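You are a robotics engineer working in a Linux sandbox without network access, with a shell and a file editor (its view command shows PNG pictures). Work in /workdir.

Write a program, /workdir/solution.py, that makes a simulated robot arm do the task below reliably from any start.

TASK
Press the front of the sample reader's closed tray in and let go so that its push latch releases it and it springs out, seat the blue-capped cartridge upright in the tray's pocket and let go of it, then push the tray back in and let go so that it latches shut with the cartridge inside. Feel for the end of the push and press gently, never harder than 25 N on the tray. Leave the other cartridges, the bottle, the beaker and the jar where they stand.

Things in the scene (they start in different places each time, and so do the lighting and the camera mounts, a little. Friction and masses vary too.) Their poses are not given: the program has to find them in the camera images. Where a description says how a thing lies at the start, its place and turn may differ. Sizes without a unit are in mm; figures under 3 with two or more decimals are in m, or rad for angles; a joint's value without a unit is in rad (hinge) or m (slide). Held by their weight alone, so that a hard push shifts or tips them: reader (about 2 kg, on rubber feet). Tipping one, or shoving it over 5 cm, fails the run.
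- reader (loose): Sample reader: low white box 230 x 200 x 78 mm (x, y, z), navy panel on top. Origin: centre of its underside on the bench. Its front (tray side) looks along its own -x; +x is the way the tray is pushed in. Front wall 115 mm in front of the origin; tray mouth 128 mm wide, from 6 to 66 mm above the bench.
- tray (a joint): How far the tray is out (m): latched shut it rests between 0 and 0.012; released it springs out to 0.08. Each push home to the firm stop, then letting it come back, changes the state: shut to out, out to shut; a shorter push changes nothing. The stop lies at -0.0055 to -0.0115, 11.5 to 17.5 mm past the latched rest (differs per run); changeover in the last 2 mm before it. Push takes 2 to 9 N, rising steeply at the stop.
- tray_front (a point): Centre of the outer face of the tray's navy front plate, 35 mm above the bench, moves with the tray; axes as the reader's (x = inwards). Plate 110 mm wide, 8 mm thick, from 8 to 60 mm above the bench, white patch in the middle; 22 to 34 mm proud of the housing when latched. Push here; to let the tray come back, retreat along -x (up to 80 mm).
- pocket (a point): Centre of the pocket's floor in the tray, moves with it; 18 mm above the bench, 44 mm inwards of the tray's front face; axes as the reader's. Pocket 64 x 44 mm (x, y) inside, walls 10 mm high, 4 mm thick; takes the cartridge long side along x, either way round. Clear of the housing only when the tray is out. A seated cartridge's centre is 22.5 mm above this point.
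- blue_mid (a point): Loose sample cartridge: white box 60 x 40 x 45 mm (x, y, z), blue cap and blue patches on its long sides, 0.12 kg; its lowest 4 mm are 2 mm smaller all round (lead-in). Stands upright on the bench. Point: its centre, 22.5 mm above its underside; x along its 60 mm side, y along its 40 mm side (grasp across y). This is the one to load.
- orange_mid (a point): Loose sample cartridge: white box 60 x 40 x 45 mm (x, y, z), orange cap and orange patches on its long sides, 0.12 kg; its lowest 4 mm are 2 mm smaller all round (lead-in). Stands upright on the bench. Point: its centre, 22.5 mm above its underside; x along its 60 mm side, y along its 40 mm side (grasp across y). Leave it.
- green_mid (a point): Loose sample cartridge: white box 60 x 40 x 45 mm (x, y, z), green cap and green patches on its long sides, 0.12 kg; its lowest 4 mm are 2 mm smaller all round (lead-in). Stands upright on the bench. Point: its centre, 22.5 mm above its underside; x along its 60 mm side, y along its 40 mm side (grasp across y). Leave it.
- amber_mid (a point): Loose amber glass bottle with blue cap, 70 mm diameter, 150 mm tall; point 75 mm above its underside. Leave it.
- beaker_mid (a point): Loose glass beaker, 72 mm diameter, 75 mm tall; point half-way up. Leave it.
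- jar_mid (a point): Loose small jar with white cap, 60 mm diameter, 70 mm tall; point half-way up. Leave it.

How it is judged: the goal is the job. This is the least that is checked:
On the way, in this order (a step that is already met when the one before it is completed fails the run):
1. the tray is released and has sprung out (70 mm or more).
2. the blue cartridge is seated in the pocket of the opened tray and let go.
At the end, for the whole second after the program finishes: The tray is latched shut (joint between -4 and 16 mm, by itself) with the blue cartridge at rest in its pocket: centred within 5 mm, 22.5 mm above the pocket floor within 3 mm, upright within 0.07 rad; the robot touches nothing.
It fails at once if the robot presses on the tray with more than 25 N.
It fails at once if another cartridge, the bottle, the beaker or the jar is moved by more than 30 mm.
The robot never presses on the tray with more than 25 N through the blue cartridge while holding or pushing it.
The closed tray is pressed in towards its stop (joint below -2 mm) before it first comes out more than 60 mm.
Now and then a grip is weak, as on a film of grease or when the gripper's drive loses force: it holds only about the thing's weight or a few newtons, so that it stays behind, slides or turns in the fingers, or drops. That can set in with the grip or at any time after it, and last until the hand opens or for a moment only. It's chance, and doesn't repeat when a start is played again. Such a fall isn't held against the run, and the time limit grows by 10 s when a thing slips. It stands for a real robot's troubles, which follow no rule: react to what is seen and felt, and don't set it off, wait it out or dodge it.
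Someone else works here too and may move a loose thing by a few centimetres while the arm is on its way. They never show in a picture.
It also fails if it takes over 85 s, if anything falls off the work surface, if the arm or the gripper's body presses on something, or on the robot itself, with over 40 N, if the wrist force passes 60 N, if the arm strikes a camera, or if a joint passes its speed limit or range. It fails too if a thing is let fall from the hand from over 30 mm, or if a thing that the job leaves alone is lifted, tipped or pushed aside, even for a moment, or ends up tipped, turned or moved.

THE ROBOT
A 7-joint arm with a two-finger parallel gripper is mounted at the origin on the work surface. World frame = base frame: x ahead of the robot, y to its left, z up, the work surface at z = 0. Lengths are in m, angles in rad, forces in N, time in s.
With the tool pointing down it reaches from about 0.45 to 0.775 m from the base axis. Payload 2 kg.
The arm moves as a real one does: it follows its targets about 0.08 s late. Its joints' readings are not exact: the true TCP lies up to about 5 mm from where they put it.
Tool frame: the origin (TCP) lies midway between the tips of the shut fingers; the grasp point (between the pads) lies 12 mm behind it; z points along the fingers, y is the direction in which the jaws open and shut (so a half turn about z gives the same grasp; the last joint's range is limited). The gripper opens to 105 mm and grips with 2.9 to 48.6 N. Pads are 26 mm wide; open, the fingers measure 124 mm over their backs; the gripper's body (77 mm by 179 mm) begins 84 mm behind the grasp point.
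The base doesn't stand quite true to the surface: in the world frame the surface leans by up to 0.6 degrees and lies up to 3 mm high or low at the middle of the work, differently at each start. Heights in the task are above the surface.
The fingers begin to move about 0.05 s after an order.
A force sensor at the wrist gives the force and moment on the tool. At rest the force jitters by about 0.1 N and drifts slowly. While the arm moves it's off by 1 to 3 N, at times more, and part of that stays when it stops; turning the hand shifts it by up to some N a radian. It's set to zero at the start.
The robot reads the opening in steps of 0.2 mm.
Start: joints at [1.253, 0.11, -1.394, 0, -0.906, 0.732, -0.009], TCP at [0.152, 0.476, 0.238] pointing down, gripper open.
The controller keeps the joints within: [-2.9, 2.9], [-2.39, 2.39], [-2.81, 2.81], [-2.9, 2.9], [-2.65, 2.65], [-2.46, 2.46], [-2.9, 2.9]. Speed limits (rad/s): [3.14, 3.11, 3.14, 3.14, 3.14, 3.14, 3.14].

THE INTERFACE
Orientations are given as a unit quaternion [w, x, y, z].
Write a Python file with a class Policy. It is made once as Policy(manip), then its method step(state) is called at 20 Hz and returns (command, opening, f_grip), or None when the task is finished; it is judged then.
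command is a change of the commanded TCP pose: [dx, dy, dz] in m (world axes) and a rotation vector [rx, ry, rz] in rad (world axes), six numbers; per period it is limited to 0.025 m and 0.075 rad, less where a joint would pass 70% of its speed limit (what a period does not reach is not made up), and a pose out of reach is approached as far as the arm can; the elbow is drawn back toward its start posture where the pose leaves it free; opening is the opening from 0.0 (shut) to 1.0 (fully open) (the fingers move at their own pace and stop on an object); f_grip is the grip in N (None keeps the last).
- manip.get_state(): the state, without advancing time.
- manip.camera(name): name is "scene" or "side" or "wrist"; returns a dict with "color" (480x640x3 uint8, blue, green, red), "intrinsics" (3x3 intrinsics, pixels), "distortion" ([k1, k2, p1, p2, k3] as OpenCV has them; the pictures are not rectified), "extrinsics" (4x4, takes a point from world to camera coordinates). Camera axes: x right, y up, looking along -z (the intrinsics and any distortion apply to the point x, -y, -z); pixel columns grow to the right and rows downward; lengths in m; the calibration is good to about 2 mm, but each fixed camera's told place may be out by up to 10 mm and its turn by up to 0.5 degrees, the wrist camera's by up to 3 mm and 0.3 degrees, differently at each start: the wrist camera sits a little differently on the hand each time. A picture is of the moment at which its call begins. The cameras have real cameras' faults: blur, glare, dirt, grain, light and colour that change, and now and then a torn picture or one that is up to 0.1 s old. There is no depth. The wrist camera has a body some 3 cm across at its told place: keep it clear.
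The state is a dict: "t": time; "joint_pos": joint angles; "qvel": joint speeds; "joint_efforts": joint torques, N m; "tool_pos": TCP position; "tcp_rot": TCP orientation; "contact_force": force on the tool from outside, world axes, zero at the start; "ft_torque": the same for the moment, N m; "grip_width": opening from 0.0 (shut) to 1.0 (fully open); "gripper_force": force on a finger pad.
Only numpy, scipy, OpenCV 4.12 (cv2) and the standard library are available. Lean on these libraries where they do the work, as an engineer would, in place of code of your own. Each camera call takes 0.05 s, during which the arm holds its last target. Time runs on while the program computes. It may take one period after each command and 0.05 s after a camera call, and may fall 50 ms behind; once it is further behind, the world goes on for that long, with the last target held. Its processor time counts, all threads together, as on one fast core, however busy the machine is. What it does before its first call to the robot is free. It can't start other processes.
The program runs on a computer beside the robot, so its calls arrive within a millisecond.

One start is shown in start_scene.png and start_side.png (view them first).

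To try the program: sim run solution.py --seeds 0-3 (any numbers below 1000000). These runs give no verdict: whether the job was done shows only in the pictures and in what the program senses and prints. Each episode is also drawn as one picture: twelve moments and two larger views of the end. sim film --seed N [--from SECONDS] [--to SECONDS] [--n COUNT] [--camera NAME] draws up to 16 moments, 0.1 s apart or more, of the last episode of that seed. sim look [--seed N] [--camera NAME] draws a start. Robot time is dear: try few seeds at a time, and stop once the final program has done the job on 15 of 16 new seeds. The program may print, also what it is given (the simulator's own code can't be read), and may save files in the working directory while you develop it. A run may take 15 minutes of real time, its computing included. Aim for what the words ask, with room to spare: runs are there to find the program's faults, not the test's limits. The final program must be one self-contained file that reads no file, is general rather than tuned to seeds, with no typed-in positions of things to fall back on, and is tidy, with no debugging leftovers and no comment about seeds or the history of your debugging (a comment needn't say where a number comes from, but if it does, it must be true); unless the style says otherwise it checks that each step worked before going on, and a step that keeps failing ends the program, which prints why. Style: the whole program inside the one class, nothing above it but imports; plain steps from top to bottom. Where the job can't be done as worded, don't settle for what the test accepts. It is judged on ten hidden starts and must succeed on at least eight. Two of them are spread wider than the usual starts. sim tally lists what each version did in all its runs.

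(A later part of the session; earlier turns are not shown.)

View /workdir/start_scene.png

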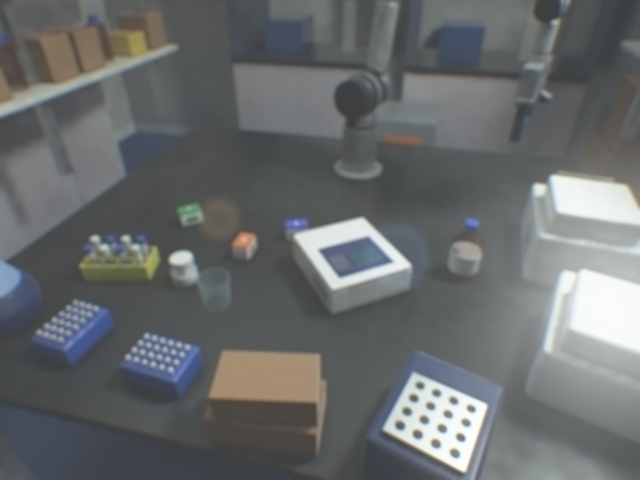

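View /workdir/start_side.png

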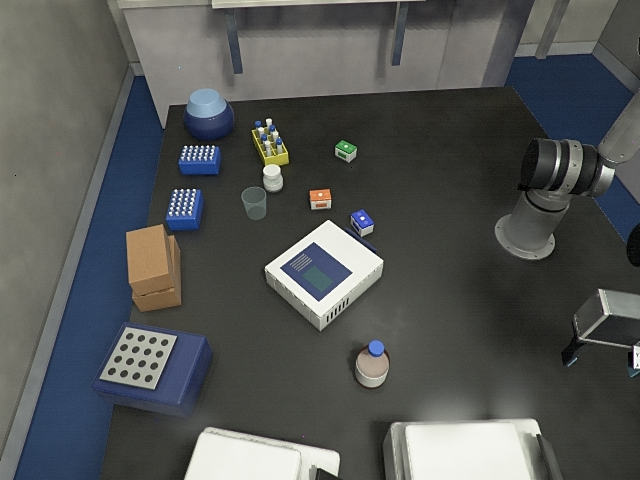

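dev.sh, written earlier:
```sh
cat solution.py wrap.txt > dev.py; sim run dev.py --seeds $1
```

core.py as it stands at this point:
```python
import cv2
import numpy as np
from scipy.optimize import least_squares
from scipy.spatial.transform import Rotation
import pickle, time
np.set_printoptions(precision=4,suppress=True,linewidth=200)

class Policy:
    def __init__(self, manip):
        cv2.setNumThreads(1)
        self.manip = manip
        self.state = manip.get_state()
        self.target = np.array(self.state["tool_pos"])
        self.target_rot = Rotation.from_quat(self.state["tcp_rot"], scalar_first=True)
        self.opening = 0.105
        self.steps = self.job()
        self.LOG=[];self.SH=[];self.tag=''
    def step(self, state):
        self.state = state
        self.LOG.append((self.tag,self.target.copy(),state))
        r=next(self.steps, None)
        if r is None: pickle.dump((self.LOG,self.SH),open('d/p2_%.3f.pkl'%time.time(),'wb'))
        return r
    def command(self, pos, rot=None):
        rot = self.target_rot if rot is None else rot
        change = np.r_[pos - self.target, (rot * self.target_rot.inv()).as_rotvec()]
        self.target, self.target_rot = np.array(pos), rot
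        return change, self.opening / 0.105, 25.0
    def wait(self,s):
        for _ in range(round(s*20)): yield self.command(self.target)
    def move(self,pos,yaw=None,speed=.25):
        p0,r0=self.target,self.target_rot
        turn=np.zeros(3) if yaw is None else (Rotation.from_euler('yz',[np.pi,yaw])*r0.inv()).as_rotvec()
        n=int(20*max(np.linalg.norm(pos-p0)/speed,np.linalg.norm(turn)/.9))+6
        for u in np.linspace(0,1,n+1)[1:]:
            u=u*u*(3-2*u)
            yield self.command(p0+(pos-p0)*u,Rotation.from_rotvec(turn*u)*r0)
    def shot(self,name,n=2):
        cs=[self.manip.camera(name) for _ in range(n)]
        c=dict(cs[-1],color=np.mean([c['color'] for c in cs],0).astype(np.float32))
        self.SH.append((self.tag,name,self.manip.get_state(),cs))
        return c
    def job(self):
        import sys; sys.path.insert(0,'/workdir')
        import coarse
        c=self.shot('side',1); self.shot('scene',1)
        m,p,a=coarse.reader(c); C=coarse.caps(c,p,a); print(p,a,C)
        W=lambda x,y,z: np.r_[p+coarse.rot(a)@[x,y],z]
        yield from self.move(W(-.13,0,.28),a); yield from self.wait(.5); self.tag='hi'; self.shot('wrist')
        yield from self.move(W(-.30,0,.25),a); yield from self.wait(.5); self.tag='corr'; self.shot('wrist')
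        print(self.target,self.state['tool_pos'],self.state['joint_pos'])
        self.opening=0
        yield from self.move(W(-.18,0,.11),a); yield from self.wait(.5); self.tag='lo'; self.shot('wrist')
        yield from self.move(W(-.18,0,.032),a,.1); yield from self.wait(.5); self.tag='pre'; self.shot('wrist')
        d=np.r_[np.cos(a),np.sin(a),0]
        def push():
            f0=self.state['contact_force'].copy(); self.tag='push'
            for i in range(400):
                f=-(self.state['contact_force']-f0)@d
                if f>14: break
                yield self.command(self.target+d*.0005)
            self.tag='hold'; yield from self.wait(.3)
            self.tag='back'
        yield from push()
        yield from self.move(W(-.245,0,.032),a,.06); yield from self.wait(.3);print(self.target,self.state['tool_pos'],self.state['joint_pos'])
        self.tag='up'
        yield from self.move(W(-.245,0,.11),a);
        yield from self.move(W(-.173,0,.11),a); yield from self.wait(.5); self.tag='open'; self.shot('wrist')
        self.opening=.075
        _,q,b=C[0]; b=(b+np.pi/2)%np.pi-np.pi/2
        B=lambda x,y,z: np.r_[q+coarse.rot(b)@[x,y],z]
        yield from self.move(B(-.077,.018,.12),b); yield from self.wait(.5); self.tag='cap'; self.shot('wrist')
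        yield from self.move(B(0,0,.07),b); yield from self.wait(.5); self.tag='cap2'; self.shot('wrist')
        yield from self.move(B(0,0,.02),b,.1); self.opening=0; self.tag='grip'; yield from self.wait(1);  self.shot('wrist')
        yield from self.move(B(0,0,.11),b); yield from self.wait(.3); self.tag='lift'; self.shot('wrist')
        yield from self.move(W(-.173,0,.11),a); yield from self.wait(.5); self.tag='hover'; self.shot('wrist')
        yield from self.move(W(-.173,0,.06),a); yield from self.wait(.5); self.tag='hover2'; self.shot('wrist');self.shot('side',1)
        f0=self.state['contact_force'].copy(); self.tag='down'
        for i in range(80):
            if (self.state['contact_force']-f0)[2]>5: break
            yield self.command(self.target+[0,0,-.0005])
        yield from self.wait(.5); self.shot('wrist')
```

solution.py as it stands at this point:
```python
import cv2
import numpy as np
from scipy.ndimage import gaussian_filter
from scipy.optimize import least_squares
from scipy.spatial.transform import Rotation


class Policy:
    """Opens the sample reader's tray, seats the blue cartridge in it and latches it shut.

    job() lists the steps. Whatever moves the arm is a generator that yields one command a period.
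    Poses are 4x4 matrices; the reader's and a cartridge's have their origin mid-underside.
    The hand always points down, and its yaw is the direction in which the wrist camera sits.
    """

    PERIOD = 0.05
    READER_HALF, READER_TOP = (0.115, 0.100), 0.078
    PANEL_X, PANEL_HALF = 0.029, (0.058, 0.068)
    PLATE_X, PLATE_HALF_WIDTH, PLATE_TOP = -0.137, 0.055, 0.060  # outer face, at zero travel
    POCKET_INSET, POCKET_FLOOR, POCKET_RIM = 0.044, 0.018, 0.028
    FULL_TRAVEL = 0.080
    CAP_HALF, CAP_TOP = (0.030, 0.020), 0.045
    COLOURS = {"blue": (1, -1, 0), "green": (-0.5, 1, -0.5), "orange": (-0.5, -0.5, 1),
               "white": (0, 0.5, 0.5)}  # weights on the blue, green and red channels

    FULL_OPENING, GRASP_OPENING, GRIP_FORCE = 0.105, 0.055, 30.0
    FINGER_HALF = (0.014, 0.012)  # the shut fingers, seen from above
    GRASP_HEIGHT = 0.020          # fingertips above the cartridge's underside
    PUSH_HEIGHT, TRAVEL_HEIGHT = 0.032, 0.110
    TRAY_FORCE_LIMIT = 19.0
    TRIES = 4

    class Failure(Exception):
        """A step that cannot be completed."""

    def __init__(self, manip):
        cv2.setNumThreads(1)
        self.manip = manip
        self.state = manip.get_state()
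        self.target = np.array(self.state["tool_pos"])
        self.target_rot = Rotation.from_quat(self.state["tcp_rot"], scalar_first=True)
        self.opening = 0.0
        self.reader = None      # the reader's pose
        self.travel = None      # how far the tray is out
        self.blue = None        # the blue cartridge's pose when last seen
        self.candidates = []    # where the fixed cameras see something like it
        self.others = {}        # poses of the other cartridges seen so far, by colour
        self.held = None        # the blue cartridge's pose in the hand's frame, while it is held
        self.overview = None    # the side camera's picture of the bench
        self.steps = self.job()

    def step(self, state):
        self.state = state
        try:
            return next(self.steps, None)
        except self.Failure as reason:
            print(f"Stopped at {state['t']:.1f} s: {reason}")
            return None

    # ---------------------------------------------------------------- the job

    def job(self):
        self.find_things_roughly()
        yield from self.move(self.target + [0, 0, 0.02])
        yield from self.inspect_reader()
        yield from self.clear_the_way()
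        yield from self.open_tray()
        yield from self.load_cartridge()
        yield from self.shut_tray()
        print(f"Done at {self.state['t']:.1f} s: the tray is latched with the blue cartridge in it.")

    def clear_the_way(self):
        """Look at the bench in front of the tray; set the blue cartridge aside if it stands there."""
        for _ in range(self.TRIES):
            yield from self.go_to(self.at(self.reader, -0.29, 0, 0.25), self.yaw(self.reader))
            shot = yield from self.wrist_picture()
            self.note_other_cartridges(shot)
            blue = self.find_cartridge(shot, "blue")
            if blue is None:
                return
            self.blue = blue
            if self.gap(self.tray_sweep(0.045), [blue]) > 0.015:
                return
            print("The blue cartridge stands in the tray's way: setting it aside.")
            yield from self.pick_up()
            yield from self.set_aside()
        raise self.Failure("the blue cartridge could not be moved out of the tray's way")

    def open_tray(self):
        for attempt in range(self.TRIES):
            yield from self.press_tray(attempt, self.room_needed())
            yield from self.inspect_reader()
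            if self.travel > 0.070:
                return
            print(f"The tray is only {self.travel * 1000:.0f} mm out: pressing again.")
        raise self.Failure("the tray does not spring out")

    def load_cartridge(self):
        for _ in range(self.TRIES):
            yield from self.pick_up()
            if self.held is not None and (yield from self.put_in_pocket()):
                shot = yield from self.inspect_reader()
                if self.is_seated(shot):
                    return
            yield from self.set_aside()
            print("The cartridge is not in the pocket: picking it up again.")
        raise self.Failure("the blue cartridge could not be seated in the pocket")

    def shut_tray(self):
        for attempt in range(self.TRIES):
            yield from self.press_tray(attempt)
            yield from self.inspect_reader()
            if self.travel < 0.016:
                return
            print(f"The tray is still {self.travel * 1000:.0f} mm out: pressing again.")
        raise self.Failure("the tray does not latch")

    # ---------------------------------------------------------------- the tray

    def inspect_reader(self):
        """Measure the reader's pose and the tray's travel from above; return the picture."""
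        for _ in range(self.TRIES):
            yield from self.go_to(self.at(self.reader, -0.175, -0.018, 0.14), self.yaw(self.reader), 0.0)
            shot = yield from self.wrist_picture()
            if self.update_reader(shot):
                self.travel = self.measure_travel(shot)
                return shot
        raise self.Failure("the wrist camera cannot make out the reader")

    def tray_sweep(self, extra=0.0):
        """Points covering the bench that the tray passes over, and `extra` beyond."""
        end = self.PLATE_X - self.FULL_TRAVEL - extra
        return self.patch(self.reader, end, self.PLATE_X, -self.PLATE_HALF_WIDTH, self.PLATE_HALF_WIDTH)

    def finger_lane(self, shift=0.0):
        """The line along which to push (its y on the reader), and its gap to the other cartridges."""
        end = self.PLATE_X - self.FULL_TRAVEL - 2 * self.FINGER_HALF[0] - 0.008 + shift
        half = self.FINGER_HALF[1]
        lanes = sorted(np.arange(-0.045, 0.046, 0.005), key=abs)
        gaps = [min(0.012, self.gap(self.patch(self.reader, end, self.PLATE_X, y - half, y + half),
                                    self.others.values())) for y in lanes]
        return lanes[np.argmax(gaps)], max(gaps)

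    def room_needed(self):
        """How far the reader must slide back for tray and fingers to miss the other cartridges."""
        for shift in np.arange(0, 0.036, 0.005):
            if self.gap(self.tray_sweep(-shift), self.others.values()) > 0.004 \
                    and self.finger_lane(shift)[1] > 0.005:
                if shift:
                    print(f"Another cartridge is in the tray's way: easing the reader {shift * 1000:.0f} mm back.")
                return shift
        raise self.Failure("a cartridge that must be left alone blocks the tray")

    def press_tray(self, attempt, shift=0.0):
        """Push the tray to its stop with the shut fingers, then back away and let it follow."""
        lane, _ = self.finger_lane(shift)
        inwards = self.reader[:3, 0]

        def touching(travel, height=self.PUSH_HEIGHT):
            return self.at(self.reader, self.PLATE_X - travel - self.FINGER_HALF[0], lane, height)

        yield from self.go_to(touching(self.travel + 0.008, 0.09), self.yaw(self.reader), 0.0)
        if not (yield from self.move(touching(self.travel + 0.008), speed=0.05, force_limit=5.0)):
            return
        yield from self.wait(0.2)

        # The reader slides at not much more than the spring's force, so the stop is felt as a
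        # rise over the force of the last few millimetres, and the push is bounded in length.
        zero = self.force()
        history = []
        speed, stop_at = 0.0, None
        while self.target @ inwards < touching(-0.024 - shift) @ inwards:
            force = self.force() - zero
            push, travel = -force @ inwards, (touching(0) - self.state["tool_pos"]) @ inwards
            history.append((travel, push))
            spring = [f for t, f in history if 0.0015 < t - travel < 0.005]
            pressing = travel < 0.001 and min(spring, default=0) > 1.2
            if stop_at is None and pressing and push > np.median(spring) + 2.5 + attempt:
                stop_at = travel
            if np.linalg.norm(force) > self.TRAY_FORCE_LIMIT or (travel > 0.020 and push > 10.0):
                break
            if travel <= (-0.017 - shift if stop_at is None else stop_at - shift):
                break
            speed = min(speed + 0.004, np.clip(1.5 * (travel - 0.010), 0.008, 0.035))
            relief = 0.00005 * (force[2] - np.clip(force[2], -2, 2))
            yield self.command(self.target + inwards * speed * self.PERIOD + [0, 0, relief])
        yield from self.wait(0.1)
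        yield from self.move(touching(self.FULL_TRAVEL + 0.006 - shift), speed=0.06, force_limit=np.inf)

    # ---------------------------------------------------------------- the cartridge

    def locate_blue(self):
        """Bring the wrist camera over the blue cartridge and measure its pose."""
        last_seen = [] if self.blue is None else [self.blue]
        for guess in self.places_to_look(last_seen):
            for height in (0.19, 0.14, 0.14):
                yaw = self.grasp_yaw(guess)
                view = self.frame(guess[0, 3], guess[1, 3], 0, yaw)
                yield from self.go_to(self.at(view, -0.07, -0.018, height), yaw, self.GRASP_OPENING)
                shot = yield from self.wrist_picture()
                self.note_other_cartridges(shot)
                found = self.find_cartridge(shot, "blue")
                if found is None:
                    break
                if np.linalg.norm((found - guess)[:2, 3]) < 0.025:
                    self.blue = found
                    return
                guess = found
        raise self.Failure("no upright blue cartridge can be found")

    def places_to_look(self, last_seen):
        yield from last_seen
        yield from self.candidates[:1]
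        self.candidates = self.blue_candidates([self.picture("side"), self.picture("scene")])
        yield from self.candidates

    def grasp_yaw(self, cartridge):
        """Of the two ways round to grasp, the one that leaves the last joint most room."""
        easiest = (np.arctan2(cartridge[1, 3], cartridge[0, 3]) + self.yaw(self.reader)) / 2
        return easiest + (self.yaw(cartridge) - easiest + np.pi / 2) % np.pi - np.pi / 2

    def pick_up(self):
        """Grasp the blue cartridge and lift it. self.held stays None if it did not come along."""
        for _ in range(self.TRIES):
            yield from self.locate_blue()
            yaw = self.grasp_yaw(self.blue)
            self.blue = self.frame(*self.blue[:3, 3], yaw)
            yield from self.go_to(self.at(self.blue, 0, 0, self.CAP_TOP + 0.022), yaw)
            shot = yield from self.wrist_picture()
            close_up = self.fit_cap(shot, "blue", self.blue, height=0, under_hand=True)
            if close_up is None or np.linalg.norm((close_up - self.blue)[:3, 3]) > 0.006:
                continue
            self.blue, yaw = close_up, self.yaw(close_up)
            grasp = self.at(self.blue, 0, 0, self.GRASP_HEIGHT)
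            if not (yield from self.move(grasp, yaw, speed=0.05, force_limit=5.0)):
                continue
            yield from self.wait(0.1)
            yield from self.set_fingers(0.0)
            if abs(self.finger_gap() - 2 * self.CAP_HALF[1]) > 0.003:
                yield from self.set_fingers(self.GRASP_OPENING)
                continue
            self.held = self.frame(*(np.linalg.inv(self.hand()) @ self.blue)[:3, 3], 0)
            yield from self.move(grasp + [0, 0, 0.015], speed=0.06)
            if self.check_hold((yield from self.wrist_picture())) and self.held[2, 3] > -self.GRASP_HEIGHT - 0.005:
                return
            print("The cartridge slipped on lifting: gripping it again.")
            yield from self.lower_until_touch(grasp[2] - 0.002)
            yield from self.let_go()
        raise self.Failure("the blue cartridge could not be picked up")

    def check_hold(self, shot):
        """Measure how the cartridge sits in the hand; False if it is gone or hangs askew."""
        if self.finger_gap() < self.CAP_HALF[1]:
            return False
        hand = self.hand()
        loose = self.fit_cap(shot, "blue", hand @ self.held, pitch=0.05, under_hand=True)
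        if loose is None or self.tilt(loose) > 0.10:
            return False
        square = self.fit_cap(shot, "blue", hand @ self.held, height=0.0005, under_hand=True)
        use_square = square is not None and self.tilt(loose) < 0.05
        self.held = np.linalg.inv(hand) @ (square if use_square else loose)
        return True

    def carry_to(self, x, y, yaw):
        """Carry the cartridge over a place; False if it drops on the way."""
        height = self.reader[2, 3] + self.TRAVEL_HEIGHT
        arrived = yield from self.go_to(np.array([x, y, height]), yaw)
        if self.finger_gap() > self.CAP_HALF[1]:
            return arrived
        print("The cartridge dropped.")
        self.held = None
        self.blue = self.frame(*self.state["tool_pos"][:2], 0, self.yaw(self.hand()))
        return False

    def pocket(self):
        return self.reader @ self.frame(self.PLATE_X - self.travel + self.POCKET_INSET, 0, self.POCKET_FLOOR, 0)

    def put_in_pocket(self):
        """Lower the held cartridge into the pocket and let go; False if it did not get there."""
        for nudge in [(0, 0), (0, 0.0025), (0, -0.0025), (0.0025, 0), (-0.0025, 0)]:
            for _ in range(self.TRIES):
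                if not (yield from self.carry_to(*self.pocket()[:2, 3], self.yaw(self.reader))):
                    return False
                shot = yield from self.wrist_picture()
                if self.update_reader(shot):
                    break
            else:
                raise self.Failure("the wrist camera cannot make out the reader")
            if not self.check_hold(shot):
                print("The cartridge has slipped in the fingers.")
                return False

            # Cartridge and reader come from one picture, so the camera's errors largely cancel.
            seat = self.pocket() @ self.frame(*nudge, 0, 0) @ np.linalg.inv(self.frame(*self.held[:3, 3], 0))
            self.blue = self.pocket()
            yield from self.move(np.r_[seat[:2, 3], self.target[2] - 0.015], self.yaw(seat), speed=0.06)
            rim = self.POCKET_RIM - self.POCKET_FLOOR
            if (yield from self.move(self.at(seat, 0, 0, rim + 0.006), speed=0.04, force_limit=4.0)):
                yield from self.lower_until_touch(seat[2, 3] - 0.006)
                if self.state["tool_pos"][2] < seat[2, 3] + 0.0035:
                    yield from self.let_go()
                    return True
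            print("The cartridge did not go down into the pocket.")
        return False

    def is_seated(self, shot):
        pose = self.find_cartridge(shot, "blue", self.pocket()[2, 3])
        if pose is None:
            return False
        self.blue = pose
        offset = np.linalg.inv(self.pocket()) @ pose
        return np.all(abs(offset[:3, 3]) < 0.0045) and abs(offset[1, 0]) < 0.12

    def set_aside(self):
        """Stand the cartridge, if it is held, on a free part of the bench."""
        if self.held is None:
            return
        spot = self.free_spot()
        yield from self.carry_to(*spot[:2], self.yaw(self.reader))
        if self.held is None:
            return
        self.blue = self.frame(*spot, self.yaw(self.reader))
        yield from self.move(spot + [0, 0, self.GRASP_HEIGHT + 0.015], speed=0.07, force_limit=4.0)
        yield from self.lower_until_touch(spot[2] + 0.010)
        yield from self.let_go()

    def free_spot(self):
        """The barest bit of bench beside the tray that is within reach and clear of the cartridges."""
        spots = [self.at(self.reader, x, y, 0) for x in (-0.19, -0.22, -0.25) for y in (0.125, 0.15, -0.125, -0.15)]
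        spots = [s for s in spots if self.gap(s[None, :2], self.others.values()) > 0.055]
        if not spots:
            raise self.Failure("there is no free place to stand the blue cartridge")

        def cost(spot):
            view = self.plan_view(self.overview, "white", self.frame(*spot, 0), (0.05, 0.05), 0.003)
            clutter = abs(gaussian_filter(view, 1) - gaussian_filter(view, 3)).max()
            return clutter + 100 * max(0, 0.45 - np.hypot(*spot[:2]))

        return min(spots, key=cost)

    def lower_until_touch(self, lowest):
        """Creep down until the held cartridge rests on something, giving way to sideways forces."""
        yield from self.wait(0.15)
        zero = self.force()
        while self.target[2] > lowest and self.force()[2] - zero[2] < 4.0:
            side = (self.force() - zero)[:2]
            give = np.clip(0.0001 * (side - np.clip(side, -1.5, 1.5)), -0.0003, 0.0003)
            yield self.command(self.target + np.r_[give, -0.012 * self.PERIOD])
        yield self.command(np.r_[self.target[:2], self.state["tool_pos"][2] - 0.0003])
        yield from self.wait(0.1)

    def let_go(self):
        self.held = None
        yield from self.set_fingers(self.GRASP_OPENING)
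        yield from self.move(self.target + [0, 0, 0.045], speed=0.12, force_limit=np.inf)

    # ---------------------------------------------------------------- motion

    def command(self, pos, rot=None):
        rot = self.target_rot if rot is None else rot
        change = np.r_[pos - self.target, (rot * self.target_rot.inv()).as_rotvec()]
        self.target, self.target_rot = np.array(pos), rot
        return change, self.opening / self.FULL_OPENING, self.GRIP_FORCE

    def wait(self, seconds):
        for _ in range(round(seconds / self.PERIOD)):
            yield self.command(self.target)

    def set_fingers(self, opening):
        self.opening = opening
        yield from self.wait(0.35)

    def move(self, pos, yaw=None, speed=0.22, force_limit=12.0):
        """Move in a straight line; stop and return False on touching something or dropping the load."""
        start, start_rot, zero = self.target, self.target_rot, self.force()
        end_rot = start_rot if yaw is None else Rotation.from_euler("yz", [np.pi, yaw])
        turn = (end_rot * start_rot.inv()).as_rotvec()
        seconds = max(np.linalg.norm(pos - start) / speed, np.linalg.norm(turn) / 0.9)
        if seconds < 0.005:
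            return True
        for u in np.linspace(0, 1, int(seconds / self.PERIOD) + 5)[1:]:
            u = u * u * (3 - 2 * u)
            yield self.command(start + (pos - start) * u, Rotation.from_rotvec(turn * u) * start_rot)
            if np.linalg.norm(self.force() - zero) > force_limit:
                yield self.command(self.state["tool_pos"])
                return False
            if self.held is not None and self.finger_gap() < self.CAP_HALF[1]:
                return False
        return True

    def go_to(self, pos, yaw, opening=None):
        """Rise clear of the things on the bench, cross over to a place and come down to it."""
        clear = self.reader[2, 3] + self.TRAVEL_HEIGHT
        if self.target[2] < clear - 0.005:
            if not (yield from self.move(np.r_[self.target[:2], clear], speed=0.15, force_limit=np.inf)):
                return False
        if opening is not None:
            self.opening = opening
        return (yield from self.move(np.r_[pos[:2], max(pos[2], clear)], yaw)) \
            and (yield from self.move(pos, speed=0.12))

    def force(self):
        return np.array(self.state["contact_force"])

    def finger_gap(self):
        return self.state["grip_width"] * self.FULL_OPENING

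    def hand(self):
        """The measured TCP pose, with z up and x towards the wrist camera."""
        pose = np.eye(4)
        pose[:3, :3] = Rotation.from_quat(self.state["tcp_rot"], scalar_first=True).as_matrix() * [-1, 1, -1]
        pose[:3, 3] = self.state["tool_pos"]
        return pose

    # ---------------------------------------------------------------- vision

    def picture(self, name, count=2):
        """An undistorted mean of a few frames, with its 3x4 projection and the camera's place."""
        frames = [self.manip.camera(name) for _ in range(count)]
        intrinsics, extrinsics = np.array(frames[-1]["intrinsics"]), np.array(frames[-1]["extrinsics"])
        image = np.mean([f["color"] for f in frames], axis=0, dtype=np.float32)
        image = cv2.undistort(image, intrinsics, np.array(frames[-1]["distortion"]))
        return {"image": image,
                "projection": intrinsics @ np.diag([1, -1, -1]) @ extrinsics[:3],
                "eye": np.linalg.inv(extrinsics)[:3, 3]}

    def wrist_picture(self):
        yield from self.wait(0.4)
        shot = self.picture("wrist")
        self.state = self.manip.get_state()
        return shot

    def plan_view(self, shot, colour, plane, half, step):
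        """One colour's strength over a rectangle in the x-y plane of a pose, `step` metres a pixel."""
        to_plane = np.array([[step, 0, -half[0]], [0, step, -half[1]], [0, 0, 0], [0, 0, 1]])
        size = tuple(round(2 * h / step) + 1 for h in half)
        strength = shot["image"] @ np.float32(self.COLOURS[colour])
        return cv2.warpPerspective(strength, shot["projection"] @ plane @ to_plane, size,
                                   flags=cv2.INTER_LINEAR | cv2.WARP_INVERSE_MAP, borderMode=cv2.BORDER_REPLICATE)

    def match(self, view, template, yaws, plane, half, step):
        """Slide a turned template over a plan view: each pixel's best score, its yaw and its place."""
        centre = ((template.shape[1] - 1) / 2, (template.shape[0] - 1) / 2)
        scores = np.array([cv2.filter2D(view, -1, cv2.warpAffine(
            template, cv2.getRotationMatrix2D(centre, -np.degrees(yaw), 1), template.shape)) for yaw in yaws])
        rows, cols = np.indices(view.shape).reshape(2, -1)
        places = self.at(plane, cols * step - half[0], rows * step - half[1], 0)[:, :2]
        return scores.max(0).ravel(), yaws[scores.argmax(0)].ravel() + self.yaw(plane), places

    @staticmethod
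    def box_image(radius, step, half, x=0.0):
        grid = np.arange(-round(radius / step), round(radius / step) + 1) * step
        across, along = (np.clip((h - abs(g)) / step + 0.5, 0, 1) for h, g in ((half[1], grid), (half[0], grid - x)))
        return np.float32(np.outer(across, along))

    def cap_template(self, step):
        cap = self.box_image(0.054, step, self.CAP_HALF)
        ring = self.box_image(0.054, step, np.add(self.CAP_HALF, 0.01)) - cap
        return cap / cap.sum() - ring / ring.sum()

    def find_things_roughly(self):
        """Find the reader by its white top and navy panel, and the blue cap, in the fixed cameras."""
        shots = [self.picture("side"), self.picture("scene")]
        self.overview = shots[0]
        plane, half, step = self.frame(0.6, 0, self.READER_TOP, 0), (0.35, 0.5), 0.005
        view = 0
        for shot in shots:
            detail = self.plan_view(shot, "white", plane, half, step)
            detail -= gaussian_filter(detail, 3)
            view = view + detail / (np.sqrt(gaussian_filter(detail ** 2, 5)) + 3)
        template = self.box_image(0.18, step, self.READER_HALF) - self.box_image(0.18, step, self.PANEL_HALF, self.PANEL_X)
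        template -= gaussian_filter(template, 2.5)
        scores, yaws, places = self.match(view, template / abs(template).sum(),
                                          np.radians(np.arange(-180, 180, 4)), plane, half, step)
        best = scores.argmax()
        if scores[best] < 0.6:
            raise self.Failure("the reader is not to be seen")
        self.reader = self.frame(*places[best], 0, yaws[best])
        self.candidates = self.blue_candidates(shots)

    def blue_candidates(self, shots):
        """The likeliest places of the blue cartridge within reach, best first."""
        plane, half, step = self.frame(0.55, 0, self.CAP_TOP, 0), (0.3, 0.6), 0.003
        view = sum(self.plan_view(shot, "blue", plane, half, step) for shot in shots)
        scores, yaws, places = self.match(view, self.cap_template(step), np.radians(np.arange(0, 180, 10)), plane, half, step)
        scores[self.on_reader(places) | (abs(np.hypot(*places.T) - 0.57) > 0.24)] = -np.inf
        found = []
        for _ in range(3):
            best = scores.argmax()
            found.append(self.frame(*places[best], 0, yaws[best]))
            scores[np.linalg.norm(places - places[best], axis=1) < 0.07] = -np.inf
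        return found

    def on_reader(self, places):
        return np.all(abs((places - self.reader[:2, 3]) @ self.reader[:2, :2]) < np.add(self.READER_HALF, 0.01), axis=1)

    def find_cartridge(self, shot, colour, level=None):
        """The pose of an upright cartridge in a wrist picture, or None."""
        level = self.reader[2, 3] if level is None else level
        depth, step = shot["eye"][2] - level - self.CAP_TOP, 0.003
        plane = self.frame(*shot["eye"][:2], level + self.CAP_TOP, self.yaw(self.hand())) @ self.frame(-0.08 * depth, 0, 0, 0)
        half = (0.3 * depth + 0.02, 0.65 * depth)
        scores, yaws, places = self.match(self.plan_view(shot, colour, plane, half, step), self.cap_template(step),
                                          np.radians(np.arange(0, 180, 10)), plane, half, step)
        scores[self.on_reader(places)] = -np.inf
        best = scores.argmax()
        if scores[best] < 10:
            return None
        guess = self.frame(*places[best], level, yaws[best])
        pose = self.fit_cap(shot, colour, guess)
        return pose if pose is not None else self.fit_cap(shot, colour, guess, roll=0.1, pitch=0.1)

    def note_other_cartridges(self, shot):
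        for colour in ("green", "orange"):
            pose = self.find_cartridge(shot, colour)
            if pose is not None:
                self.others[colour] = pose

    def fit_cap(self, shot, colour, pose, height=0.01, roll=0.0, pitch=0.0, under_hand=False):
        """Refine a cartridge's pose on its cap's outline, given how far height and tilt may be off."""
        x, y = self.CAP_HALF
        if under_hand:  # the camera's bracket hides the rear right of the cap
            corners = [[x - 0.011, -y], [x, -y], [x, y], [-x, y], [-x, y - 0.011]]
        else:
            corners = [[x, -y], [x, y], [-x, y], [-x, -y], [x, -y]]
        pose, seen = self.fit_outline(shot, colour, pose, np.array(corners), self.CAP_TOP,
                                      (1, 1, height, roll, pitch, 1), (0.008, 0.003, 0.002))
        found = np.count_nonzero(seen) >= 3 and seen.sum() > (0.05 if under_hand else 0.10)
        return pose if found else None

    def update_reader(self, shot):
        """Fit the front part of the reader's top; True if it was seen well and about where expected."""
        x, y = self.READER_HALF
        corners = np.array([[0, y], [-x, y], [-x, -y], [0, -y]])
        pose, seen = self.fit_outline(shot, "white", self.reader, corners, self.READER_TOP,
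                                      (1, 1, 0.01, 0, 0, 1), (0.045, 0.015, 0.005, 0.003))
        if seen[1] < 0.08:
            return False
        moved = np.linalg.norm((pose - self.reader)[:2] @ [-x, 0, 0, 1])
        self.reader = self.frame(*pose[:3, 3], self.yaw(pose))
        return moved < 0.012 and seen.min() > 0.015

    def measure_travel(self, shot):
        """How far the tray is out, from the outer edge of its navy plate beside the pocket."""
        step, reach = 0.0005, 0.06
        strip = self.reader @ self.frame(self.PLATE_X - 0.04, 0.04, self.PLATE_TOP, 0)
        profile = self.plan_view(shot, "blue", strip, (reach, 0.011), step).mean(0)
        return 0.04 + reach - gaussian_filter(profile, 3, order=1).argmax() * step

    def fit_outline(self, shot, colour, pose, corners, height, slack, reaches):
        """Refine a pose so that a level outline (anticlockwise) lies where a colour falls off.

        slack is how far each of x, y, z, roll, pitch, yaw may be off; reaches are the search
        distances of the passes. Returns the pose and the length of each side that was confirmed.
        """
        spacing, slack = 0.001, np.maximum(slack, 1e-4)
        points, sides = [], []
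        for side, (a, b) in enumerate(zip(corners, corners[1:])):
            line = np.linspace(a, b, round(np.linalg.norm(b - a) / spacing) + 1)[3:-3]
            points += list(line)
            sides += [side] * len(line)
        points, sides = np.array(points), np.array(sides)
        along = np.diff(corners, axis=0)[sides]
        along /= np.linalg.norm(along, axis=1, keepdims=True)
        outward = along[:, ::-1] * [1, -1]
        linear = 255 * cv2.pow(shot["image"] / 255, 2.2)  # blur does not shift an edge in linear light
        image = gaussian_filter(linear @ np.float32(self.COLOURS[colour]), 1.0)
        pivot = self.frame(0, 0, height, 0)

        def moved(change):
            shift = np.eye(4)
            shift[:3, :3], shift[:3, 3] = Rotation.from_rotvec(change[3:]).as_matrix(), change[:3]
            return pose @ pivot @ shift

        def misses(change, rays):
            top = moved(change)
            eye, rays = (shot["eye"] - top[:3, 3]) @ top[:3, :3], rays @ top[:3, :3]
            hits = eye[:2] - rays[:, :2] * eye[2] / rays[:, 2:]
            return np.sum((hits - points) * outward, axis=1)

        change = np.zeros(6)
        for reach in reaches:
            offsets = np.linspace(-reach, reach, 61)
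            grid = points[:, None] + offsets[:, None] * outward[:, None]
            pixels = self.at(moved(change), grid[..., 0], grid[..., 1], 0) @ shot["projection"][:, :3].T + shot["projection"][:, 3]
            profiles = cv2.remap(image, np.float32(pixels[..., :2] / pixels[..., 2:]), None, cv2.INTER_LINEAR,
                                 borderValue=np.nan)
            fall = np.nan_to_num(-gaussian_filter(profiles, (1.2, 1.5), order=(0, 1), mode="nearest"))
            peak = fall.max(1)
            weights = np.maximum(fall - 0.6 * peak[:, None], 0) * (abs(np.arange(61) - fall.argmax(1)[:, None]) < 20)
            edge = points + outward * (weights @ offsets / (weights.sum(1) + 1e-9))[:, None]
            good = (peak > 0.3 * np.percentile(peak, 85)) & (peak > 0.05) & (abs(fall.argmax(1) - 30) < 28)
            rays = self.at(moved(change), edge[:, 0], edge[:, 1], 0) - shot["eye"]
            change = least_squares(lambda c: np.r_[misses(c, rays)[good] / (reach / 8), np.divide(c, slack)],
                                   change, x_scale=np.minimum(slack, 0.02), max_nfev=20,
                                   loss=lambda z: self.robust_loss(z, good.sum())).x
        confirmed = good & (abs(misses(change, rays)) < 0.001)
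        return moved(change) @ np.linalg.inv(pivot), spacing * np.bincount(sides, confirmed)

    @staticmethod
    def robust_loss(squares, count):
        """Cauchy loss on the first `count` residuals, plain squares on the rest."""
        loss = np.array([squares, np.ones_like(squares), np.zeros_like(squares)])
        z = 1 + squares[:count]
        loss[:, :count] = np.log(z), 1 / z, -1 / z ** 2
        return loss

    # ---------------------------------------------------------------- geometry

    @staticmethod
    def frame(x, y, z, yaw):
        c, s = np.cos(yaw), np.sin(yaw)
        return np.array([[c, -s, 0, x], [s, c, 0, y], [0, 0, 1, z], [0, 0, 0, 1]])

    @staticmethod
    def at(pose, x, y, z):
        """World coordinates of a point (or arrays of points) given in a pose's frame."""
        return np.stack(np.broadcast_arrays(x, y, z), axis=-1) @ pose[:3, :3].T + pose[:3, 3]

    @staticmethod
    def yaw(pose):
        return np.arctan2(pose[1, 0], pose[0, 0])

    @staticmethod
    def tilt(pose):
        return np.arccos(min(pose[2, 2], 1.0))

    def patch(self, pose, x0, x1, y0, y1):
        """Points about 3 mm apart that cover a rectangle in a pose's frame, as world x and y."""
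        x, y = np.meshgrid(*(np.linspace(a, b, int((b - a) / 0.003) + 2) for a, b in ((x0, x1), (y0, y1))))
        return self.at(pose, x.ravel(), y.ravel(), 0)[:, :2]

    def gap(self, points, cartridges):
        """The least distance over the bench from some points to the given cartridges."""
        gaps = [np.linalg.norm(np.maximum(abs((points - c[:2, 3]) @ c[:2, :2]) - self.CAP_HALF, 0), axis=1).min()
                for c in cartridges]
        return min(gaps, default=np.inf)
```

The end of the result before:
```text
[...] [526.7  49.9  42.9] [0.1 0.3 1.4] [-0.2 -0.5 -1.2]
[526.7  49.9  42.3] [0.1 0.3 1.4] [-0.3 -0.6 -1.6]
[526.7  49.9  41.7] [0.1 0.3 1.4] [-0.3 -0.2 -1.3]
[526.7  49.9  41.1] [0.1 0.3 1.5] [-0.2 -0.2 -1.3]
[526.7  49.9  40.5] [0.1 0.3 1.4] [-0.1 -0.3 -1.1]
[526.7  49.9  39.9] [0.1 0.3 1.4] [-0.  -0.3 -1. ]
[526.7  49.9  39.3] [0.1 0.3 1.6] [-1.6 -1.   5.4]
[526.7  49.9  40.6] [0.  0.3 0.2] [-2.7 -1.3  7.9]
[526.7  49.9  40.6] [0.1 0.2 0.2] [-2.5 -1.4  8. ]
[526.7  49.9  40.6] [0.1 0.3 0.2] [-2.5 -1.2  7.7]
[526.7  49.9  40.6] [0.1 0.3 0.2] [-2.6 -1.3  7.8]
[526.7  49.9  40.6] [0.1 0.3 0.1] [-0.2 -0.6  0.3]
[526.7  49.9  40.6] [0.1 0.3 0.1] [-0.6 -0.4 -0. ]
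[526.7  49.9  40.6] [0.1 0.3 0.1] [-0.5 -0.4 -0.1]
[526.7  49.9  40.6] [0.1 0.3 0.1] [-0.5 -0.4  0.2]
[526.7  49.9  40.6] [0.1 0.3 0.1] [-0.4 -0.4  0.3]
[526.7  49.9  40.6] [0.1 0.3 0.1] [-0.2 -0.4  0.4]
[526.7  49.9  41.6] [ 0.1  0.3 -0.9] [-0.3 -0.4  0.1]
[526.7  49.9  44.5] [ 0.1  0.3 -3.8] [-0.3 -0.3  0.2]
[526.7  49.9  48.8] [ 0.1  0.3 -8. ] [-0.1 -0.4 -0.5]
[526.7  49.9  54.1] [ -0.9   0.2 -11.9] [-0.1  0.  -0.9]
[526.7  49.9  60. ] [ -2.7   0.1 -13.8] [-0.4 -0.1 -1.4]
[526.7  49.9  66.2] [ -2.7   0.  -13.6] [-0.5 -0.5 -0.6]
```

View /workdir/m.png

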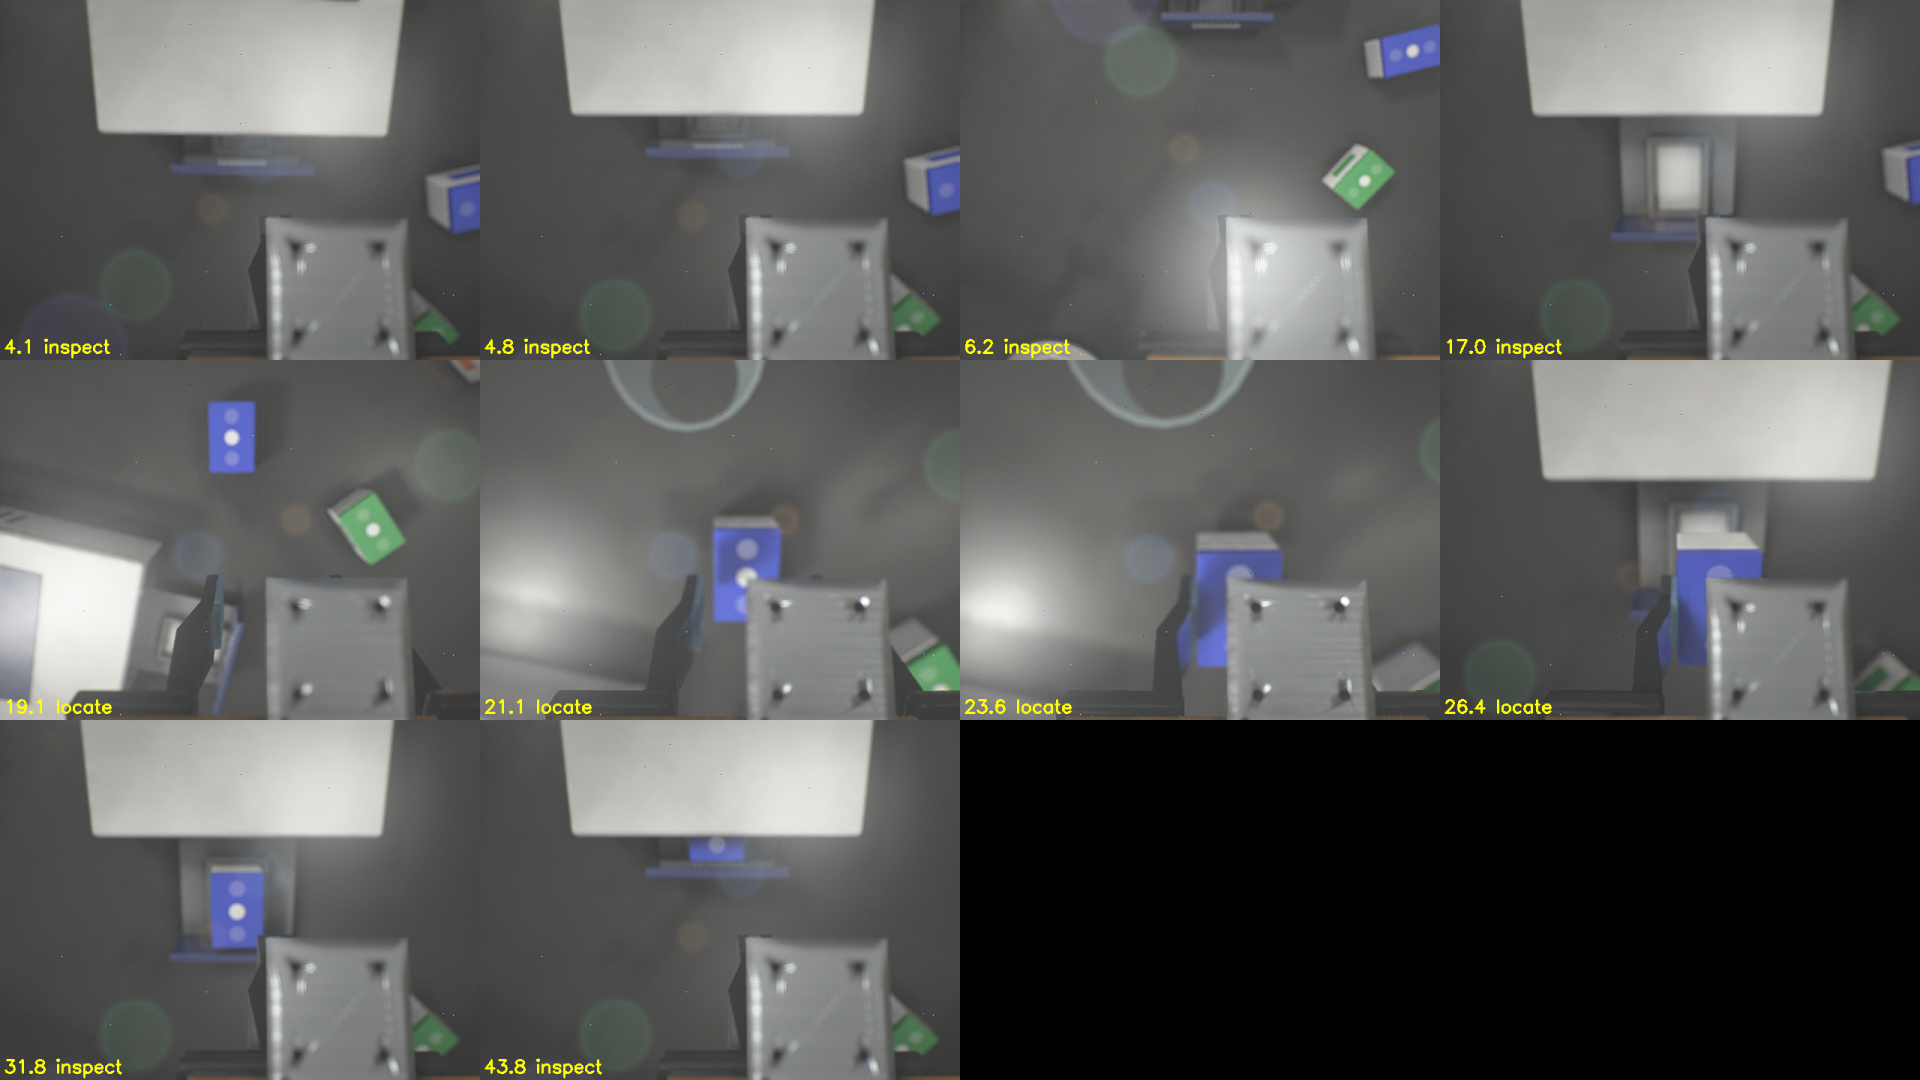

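```bash
cd /workdir; cat > ed.py <<'E'
s=open('solution.py').read()
def rep(a,b):
    global s
    assert s.count(a)==1,(s.count(a),a)
    s=s.replace(a,b)
def between(a,b,t):
    global s
    i=s.index(a); j=s.index(b,i); s=s[:i]+t+s[j:]
def save(): open('solution.py','w').write(s)
E
python3 - <<'E'
from ed import *
rep('''        x, y = self.READER_HALF
''','''        x, y = np.subtract(self.READER_HALF, 0.001)  # the rounded rim makes the top look smaller
''')
between('        hand = self.hand()\n        loose','    def carry_to','''        hand = self.hand()
        expected = hand @ self.held

        # Any slide or swing between the pads changes the cap's apparent height. Only then is it
        # worth fitting height and pitch, which this view gives coarsely.
        pose = self.fit_cap(shot, "blue", expected, under_hand=True)
        if pose is not None and abs(pose[2, 3] - expected[2, 3]) < 0.003:
            pose = self.fit_cap(shot, "blue", expected, height=0, under_hand=True)
        else:
            pose = self.fit_cap(shot, "blue", expected, pitch=0.05, under_hand=True)
        if pose is None or self.tilt(pose) > 0.10:
            return False
        self.held = np.linalg.inv(hand) @ pose
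        return True

''')
rep('''        yield from self.clear_the_way()
        yield from self.open_tray()''','''        yield from self.open_tray()''')
rep('''            yield from self.set_aside()
        raise self.Failure("the blue cartridge could not be moved''','''            yield from self.set_aside()
            yield from self.inspect_reader()
        raise self.Failure("the blue cartridge could not be moved''')
rep('''            yield from self.press_tray(attempt, self.room_needed())
            yield from self.inspect_reader()
''','''            yield from self.clear_the_way()
            if self.travel <= 0.070:
                yield from self.press_tray(attempt, self.room_needed())
                yield from self.inspect_reader()
''')
rep('''            print("The cartridge did not go down into the pocket.")
''','''            print("The cartridge did not go down into the pocket.")
            yield from self.move(self.target + [0, 0, 0.015], speed=0.03, force_limit=np.inf)
''')
save()
E
sed -i "s/l=s.fit_cap(shot,'blue',s.hand()@h,pitch=.05,under_hand=True)/l=s.fit_cap(shot,'blue',s.hand()@h,under_hand=True)/; s/^import pickle, time/import pickle, time; np.set_printoptions(suppress=True)/" wrap.txt; sh dev.sh 25,26,30,31
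```

```text
seed 25: ran (57.73 s, 1.23 s of it while the program computed)
  peaks (forces smoothed over 0.04 s; joint_speed as a share of its limit): {'wrist_N': 16.65, 'joint_speed': 0.26}
  printed:
    4.8 reader [682.7 -28.2   3.7] y39.4 t0.0 travel 10.0
    The blue cartridge stands in the tray's way: setting it aside.
    7.5 blue [ 544.6 -219.7    4.9] y46.4 t0.0
    11.8 hold True [ -0.4  -0.1 -20.4] y0.0 t0.0 -> [ -0.6   0.7 -20.5] y0.3 t0.0 loose [ -1.1   0.7 -22.1] y0.3 t0.0 F 30.0
    16.3 touch above lowest 11.7 maxF [ 2.4  0.4 17.9]
    19.0 reader [682.7 -28.3   3.8] y39.4 t0.0 travel 10.0
    29.3 press lane -0 min travel -10.7 push [ 6.7  7.1  7.   7.   7.4  8.9 10.3 10.5 10.5] fz 4.5 others {'green': [421.0, -185.0]}
    31.0 reader [682.6 -27.9   3.6] y39.4 t0.0 travel 80.5
    32.5 blue [432.1 -70.2   5.1] y39.5 t0.0
    36.8 hold True [ -0.5  -0.2 -20.5] y0.0 t0.0 -> [ -0.5   0.5 -20.5] y0.4 t0.0 loose [ -1.    0.6 -22.2] y0.3 t0.0 F 30.0
    38.8 hold True [ -0.5   0.5 -20.5] y0.4 t0.0 -> [ -0.4   0.6 -20.5] y-0.3 t0.0 loose [  0.1   0.6 -18.8] y-0.3 t0.0 F 30.0
    42.2 touch above lowest 7.3 maxF [1.6 0.6 9.2]
    44.3 reader [682.8 -28.2   3.7] y39.3 t0.0 travel 80.5
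    44.3 seated True [0.  0.5 1.3] y0.3 t0.0
    54.6 press lane -0 min travel -11.0 push [7.3 7.1 7.3 8.8 8.8 9.  9.  9.1 4.8] fz -0.9 others {'green': [421.0, -186.0]}
    56.3 reader [682.9 -27.7   3.6] y39.4 t0.0 travel 9.5
    Done at 56.3 s: the tray is latched with the blue cartridge in it.
    d/r_1799213963.03.pkl
seed 26: ran (47.12 s, 0.87 s of it while the program computed)
  peaks (forces smoothed over 0.04 s; joint_speed as a share of its limit): {'wrist_N': 10.53, 'joint_speed': 0.29}
  printed:
    5.5 reader [638.4  -9.8   2.1] y48.8 t0.0 travel 7.5
    16.0 press lane -40 min travel -13.4 push [ 6.2  6.5  6.8  6.7  8.4  9.2 10.   9.9  9.9] fz 2.8 others {'green': [589.0, -255.0], 'orange': [443.0, -203.0]}
    17.7 reader [638.4  -9.9   2. ] y48.7 t0.0 travel 79.5
    19.9 blue [ 464.1 -338.     2.5] y-35.5 t0.0
    24.3 hold True [  0.2  -0.1 -20.4] y0.0 t0.0 -> [  0.   -0.7 -20.4] y0.1 t0.0 loose [ -0.   -0.7 -20.6] y0.1 t0.0 F 30.0
    27.3 hold True [  0.   -0.7 -20.4] y0.1 t0.0 -> [ -0.4  -0.5 -18.8] y-0.2 t3.3 loose [  3.8  -0.5 -15. ] y-0.2 t0.0 F 30.0
    30.7 touch above lowest 7.2 maxF [1.4 1.3 9.5]
    32.8 reader [638.4  -9.9   2.1] y48.8 t0.0 travel 79.5
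    32.8 seated True [1.7 0.8 0.3] y0.1 t0.0
    44.0 press lane -35 min travel -18.0 push [6.8 9.4 8.1 8.  8.3 7.8 8.2 8.1 8.1] fz -2.3 others {'green': [589.0, -253.0], 'orange': [443.0, -199.0]}
    45.7 reader [641.5  -6.8   2. ] y49.2 t0.0 travel 7.5
    Done at 45.7 s: the tray is latched with the blue cartridge in it.
    d/r_1799213951.55.pkl
seed 30: ran (57.8 s, 1.15 s of it while the program computed)
  peaks (forces smoothed over 0.04 s; joint_speed as a share of its limit): {'wrist_N': 16.27, 'joint_speed': 0.24}
  printed:
    4.8 reader [717.1  58.5   2.6] y45.6 t0.0 travel 9.0
    The blue cartridge stands in the tray's way: setting it aside.
    7.3 blue [551.1 -96.6   4.9] y33.2 t0.0
    11.6 hold True [ -0.5  -0.5 -20.4] y0.0 t0.0 -> [  0.5  -1.1 -20.4] y0.3 t0.0 loose [  0.1  -1.1 -21.7] y0.4 t0.0 F 29.9
    16.0 touch above lowest 11.2 maxF [ 2.9  0.7 17.3]
    18.8 reader [716.9  58.4   2.6] y45.5 t0.0 travel 9.0
    28.9 press lane -0 min travel -11.4 push [6.9 6.4 5.9 6.7 6.7 7.3 9.5 9.7 9.6] fz 3.7 others {'orange': [611.0, -241.0]}
    30.6 reader [716.8  58.8   2.4] y45.6 t0.0 travel 78.5
    32.2 blue [455.6   5.5   3.3] y45.8 t0.0
    36.5 hold True [ -0.2   0.  -20.4] y0.0 t0.0 -> [  0.3  -1.1 -20.5] y0.3 t0.0 loose [ -0.3  -1.1 -22.3] y0.3 t0.0 F 29.9
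    38.6 hold True [  0.3  -1.1 -20.5] y0.3 t0.0 -> [ -1.1  -1.2 -24.4] y0.3 t0.1 loose [ -1.2  -1.2 -24.4] y0.3 t0.0 F 29.9
    42.2 touch above lowest 4.4 maxF [1.9 1.  8.5]
    44.3 reader [716.9  58.5   2.6] y45.6 t0.0 travel 78.5
    44.3 seated True [ 0.5  1.  -0.9] y0.2 t0.0
    54.7 press lane -0 min travel -11.8 push [ 6.9  6.8  7.1  6.7  8.8 10.4  8.6  8.7  8.7] fz 1.0 others {'orange': [611.0, -241.0]}
    56.4 reader [717.3  59.    2.4] y45.6 t0.0 travel 9.5
    Done at 56.4 s: the tray is latched with the blue cartridge in it.
    d/r_1799213962.17.pkl
seed 31: ran (79.8 s, 1.95 s of it while the program computed)
  peaks (forces smoothed over 0.04 s; joint_speed as a share of its limit): {'wrist_N': 16.1, 'joint_speed': 0.32}; upsets: ['blue was moved 18 mm at 16.1 s']
  printed:
    5.7 reader [699.3 -44.3   5.2] y41.9 t0.0 travel 3.5
    16.3 press lane -0 min travel -17.9 push [7.8 7.8 8.  8.1 7.8 7.9 7.6 7.5 7.5] fz 2.8 others {'green': [463.0, -181.0], 'orange': [625.0, -251.0]}
    18.0 reader [703.5 -39.5   5. ] y41.7 t0.0 travel 93.0
    20.6 blue [ 552.9 -429.3    3.3] y-64.2 t0.0
    25.0 hold True [ -0.    0.1 -20.4] y0.0 t0.0 -> [  0.2  -3.7 -20.3] y0.4 t0.0 loose [  0.6  -3.7 -19.5] y0.4 t0.0 F 29.9
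    28.4 hold False [  0.2  -3.7 -20.3] y0.4 t0.0 -> [  0.2  -3.7 -20.3] y0.4 t0.0 loose None F 29.9
    The cartridge has slipped in the fingers.
    32.4 touch above lowest 8.4 maxF [ 1.4  0.6 10.8]
    The cartridge is not in the pocket: picking it up again.
    35.0 blue [464.3 -56.7   2.5] y41.7 t0.0
    39.3 hold True [ -0.2  -0.2 -20.4] y0.0 t0.0 -> [ -0.8  -3.7 -20.5] y-1.5 t0.0 loose [ -1.2  -3.5 -21.6] y-0.9 t0.0 F 30.0
    41.5 hold True [ -0.8  -3.7 -20.5] y-1.5 t0.0 -> [  0.2  -3.3 -20.5] y-0.3 t1.5 loose None F 30.0
    The cartridge did not go down into the pocket.
    44.4 hold False [  0.2  -3.3 -20.5] y-0.3 t1.5 -> [  0.2  -3.3 -20.5] y-0.3 t1.5 loose [  1.5  -3.2 -18.5] y-0.1 t1.5 F 30.0
    The cartridge has slipped in the fingers.
    48.5 touch above lowest 7.8 maxF [ 2.5  0.7 12.8]
    The cartridge is not in the pocket: picking it up again.
    51.0 blue [464.2 -57.    2.2] y41.6 t0.0
    55.3 hold True [ -0.2  -0.2 -20.4] y0.0 t0.0 -> [ -0.8  -3.7 -20.5] y-1.4 t0.0 loose [ -1.1  -3.6 -21.3] y-1.0 t0.0 F 30.0
    57.5 hold False [ -0.8  -3.7 -20.5] y-1.4 t0.0 -> [ -0.8  -3.7 -20.5] y-1.4 t0.0 loose None F 30.0
    The cartridge has slipped in the fingers.
    61.6 touch above lowest 7.1 maxF [ 2.8  0.4 16.9]
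    The cartridge is not in the pocket: picking it up again.
    64.2 blue [464.6 -57.    2.6] y41.5 t0.0
    68.5 hold True [ -0.2  -0.2 -20.4] y0.0 t0.0 -> [ -0.9  -3.5 -20.5] y-0.9 t0.0 loose [ -1.4  -3.4 -21.8] y-0.7 t0.0 F 30.0
    70.6 hold True [ -0.9  -3.5 -20.5] y-0.9 t0.0 -> [ -1.1  -3.3 -20.5] y-0.4 t0.0 loose [ -1.7  -3.3 -22.3] y-0.4 t0.0 F 30.0
    The cartridge did not go down into the pocket.
    73.6 hold False [ -1.1  -3.3 -20.5] y-0.4 t0.0 -> [ -1.1  -3.3 -20.5] y-0.4 t0.0 loose None F 30.0
    The cartridge has slipped in the fingers.
    77.6 touch above lowest 7.9 maxF [ 2.9  1.1 13.4]
    The cartridge is not in the pocket: picking it up again.
    Stopped at 78.5 s: the blue cartridge could not be seated in the pocket
    d/r_1799213978.07.pkl
seed 25 drawn, picture: /workdir/pics/film_11_25.png
seed 26 drawn, picture: /workdir/pics/film_11_26.png
seed 30 drawn, picture: /workdir/pics/film_11_30.png
seed 31 drawn, picture: /workdir/pics/film_11_31.png
4 run
```

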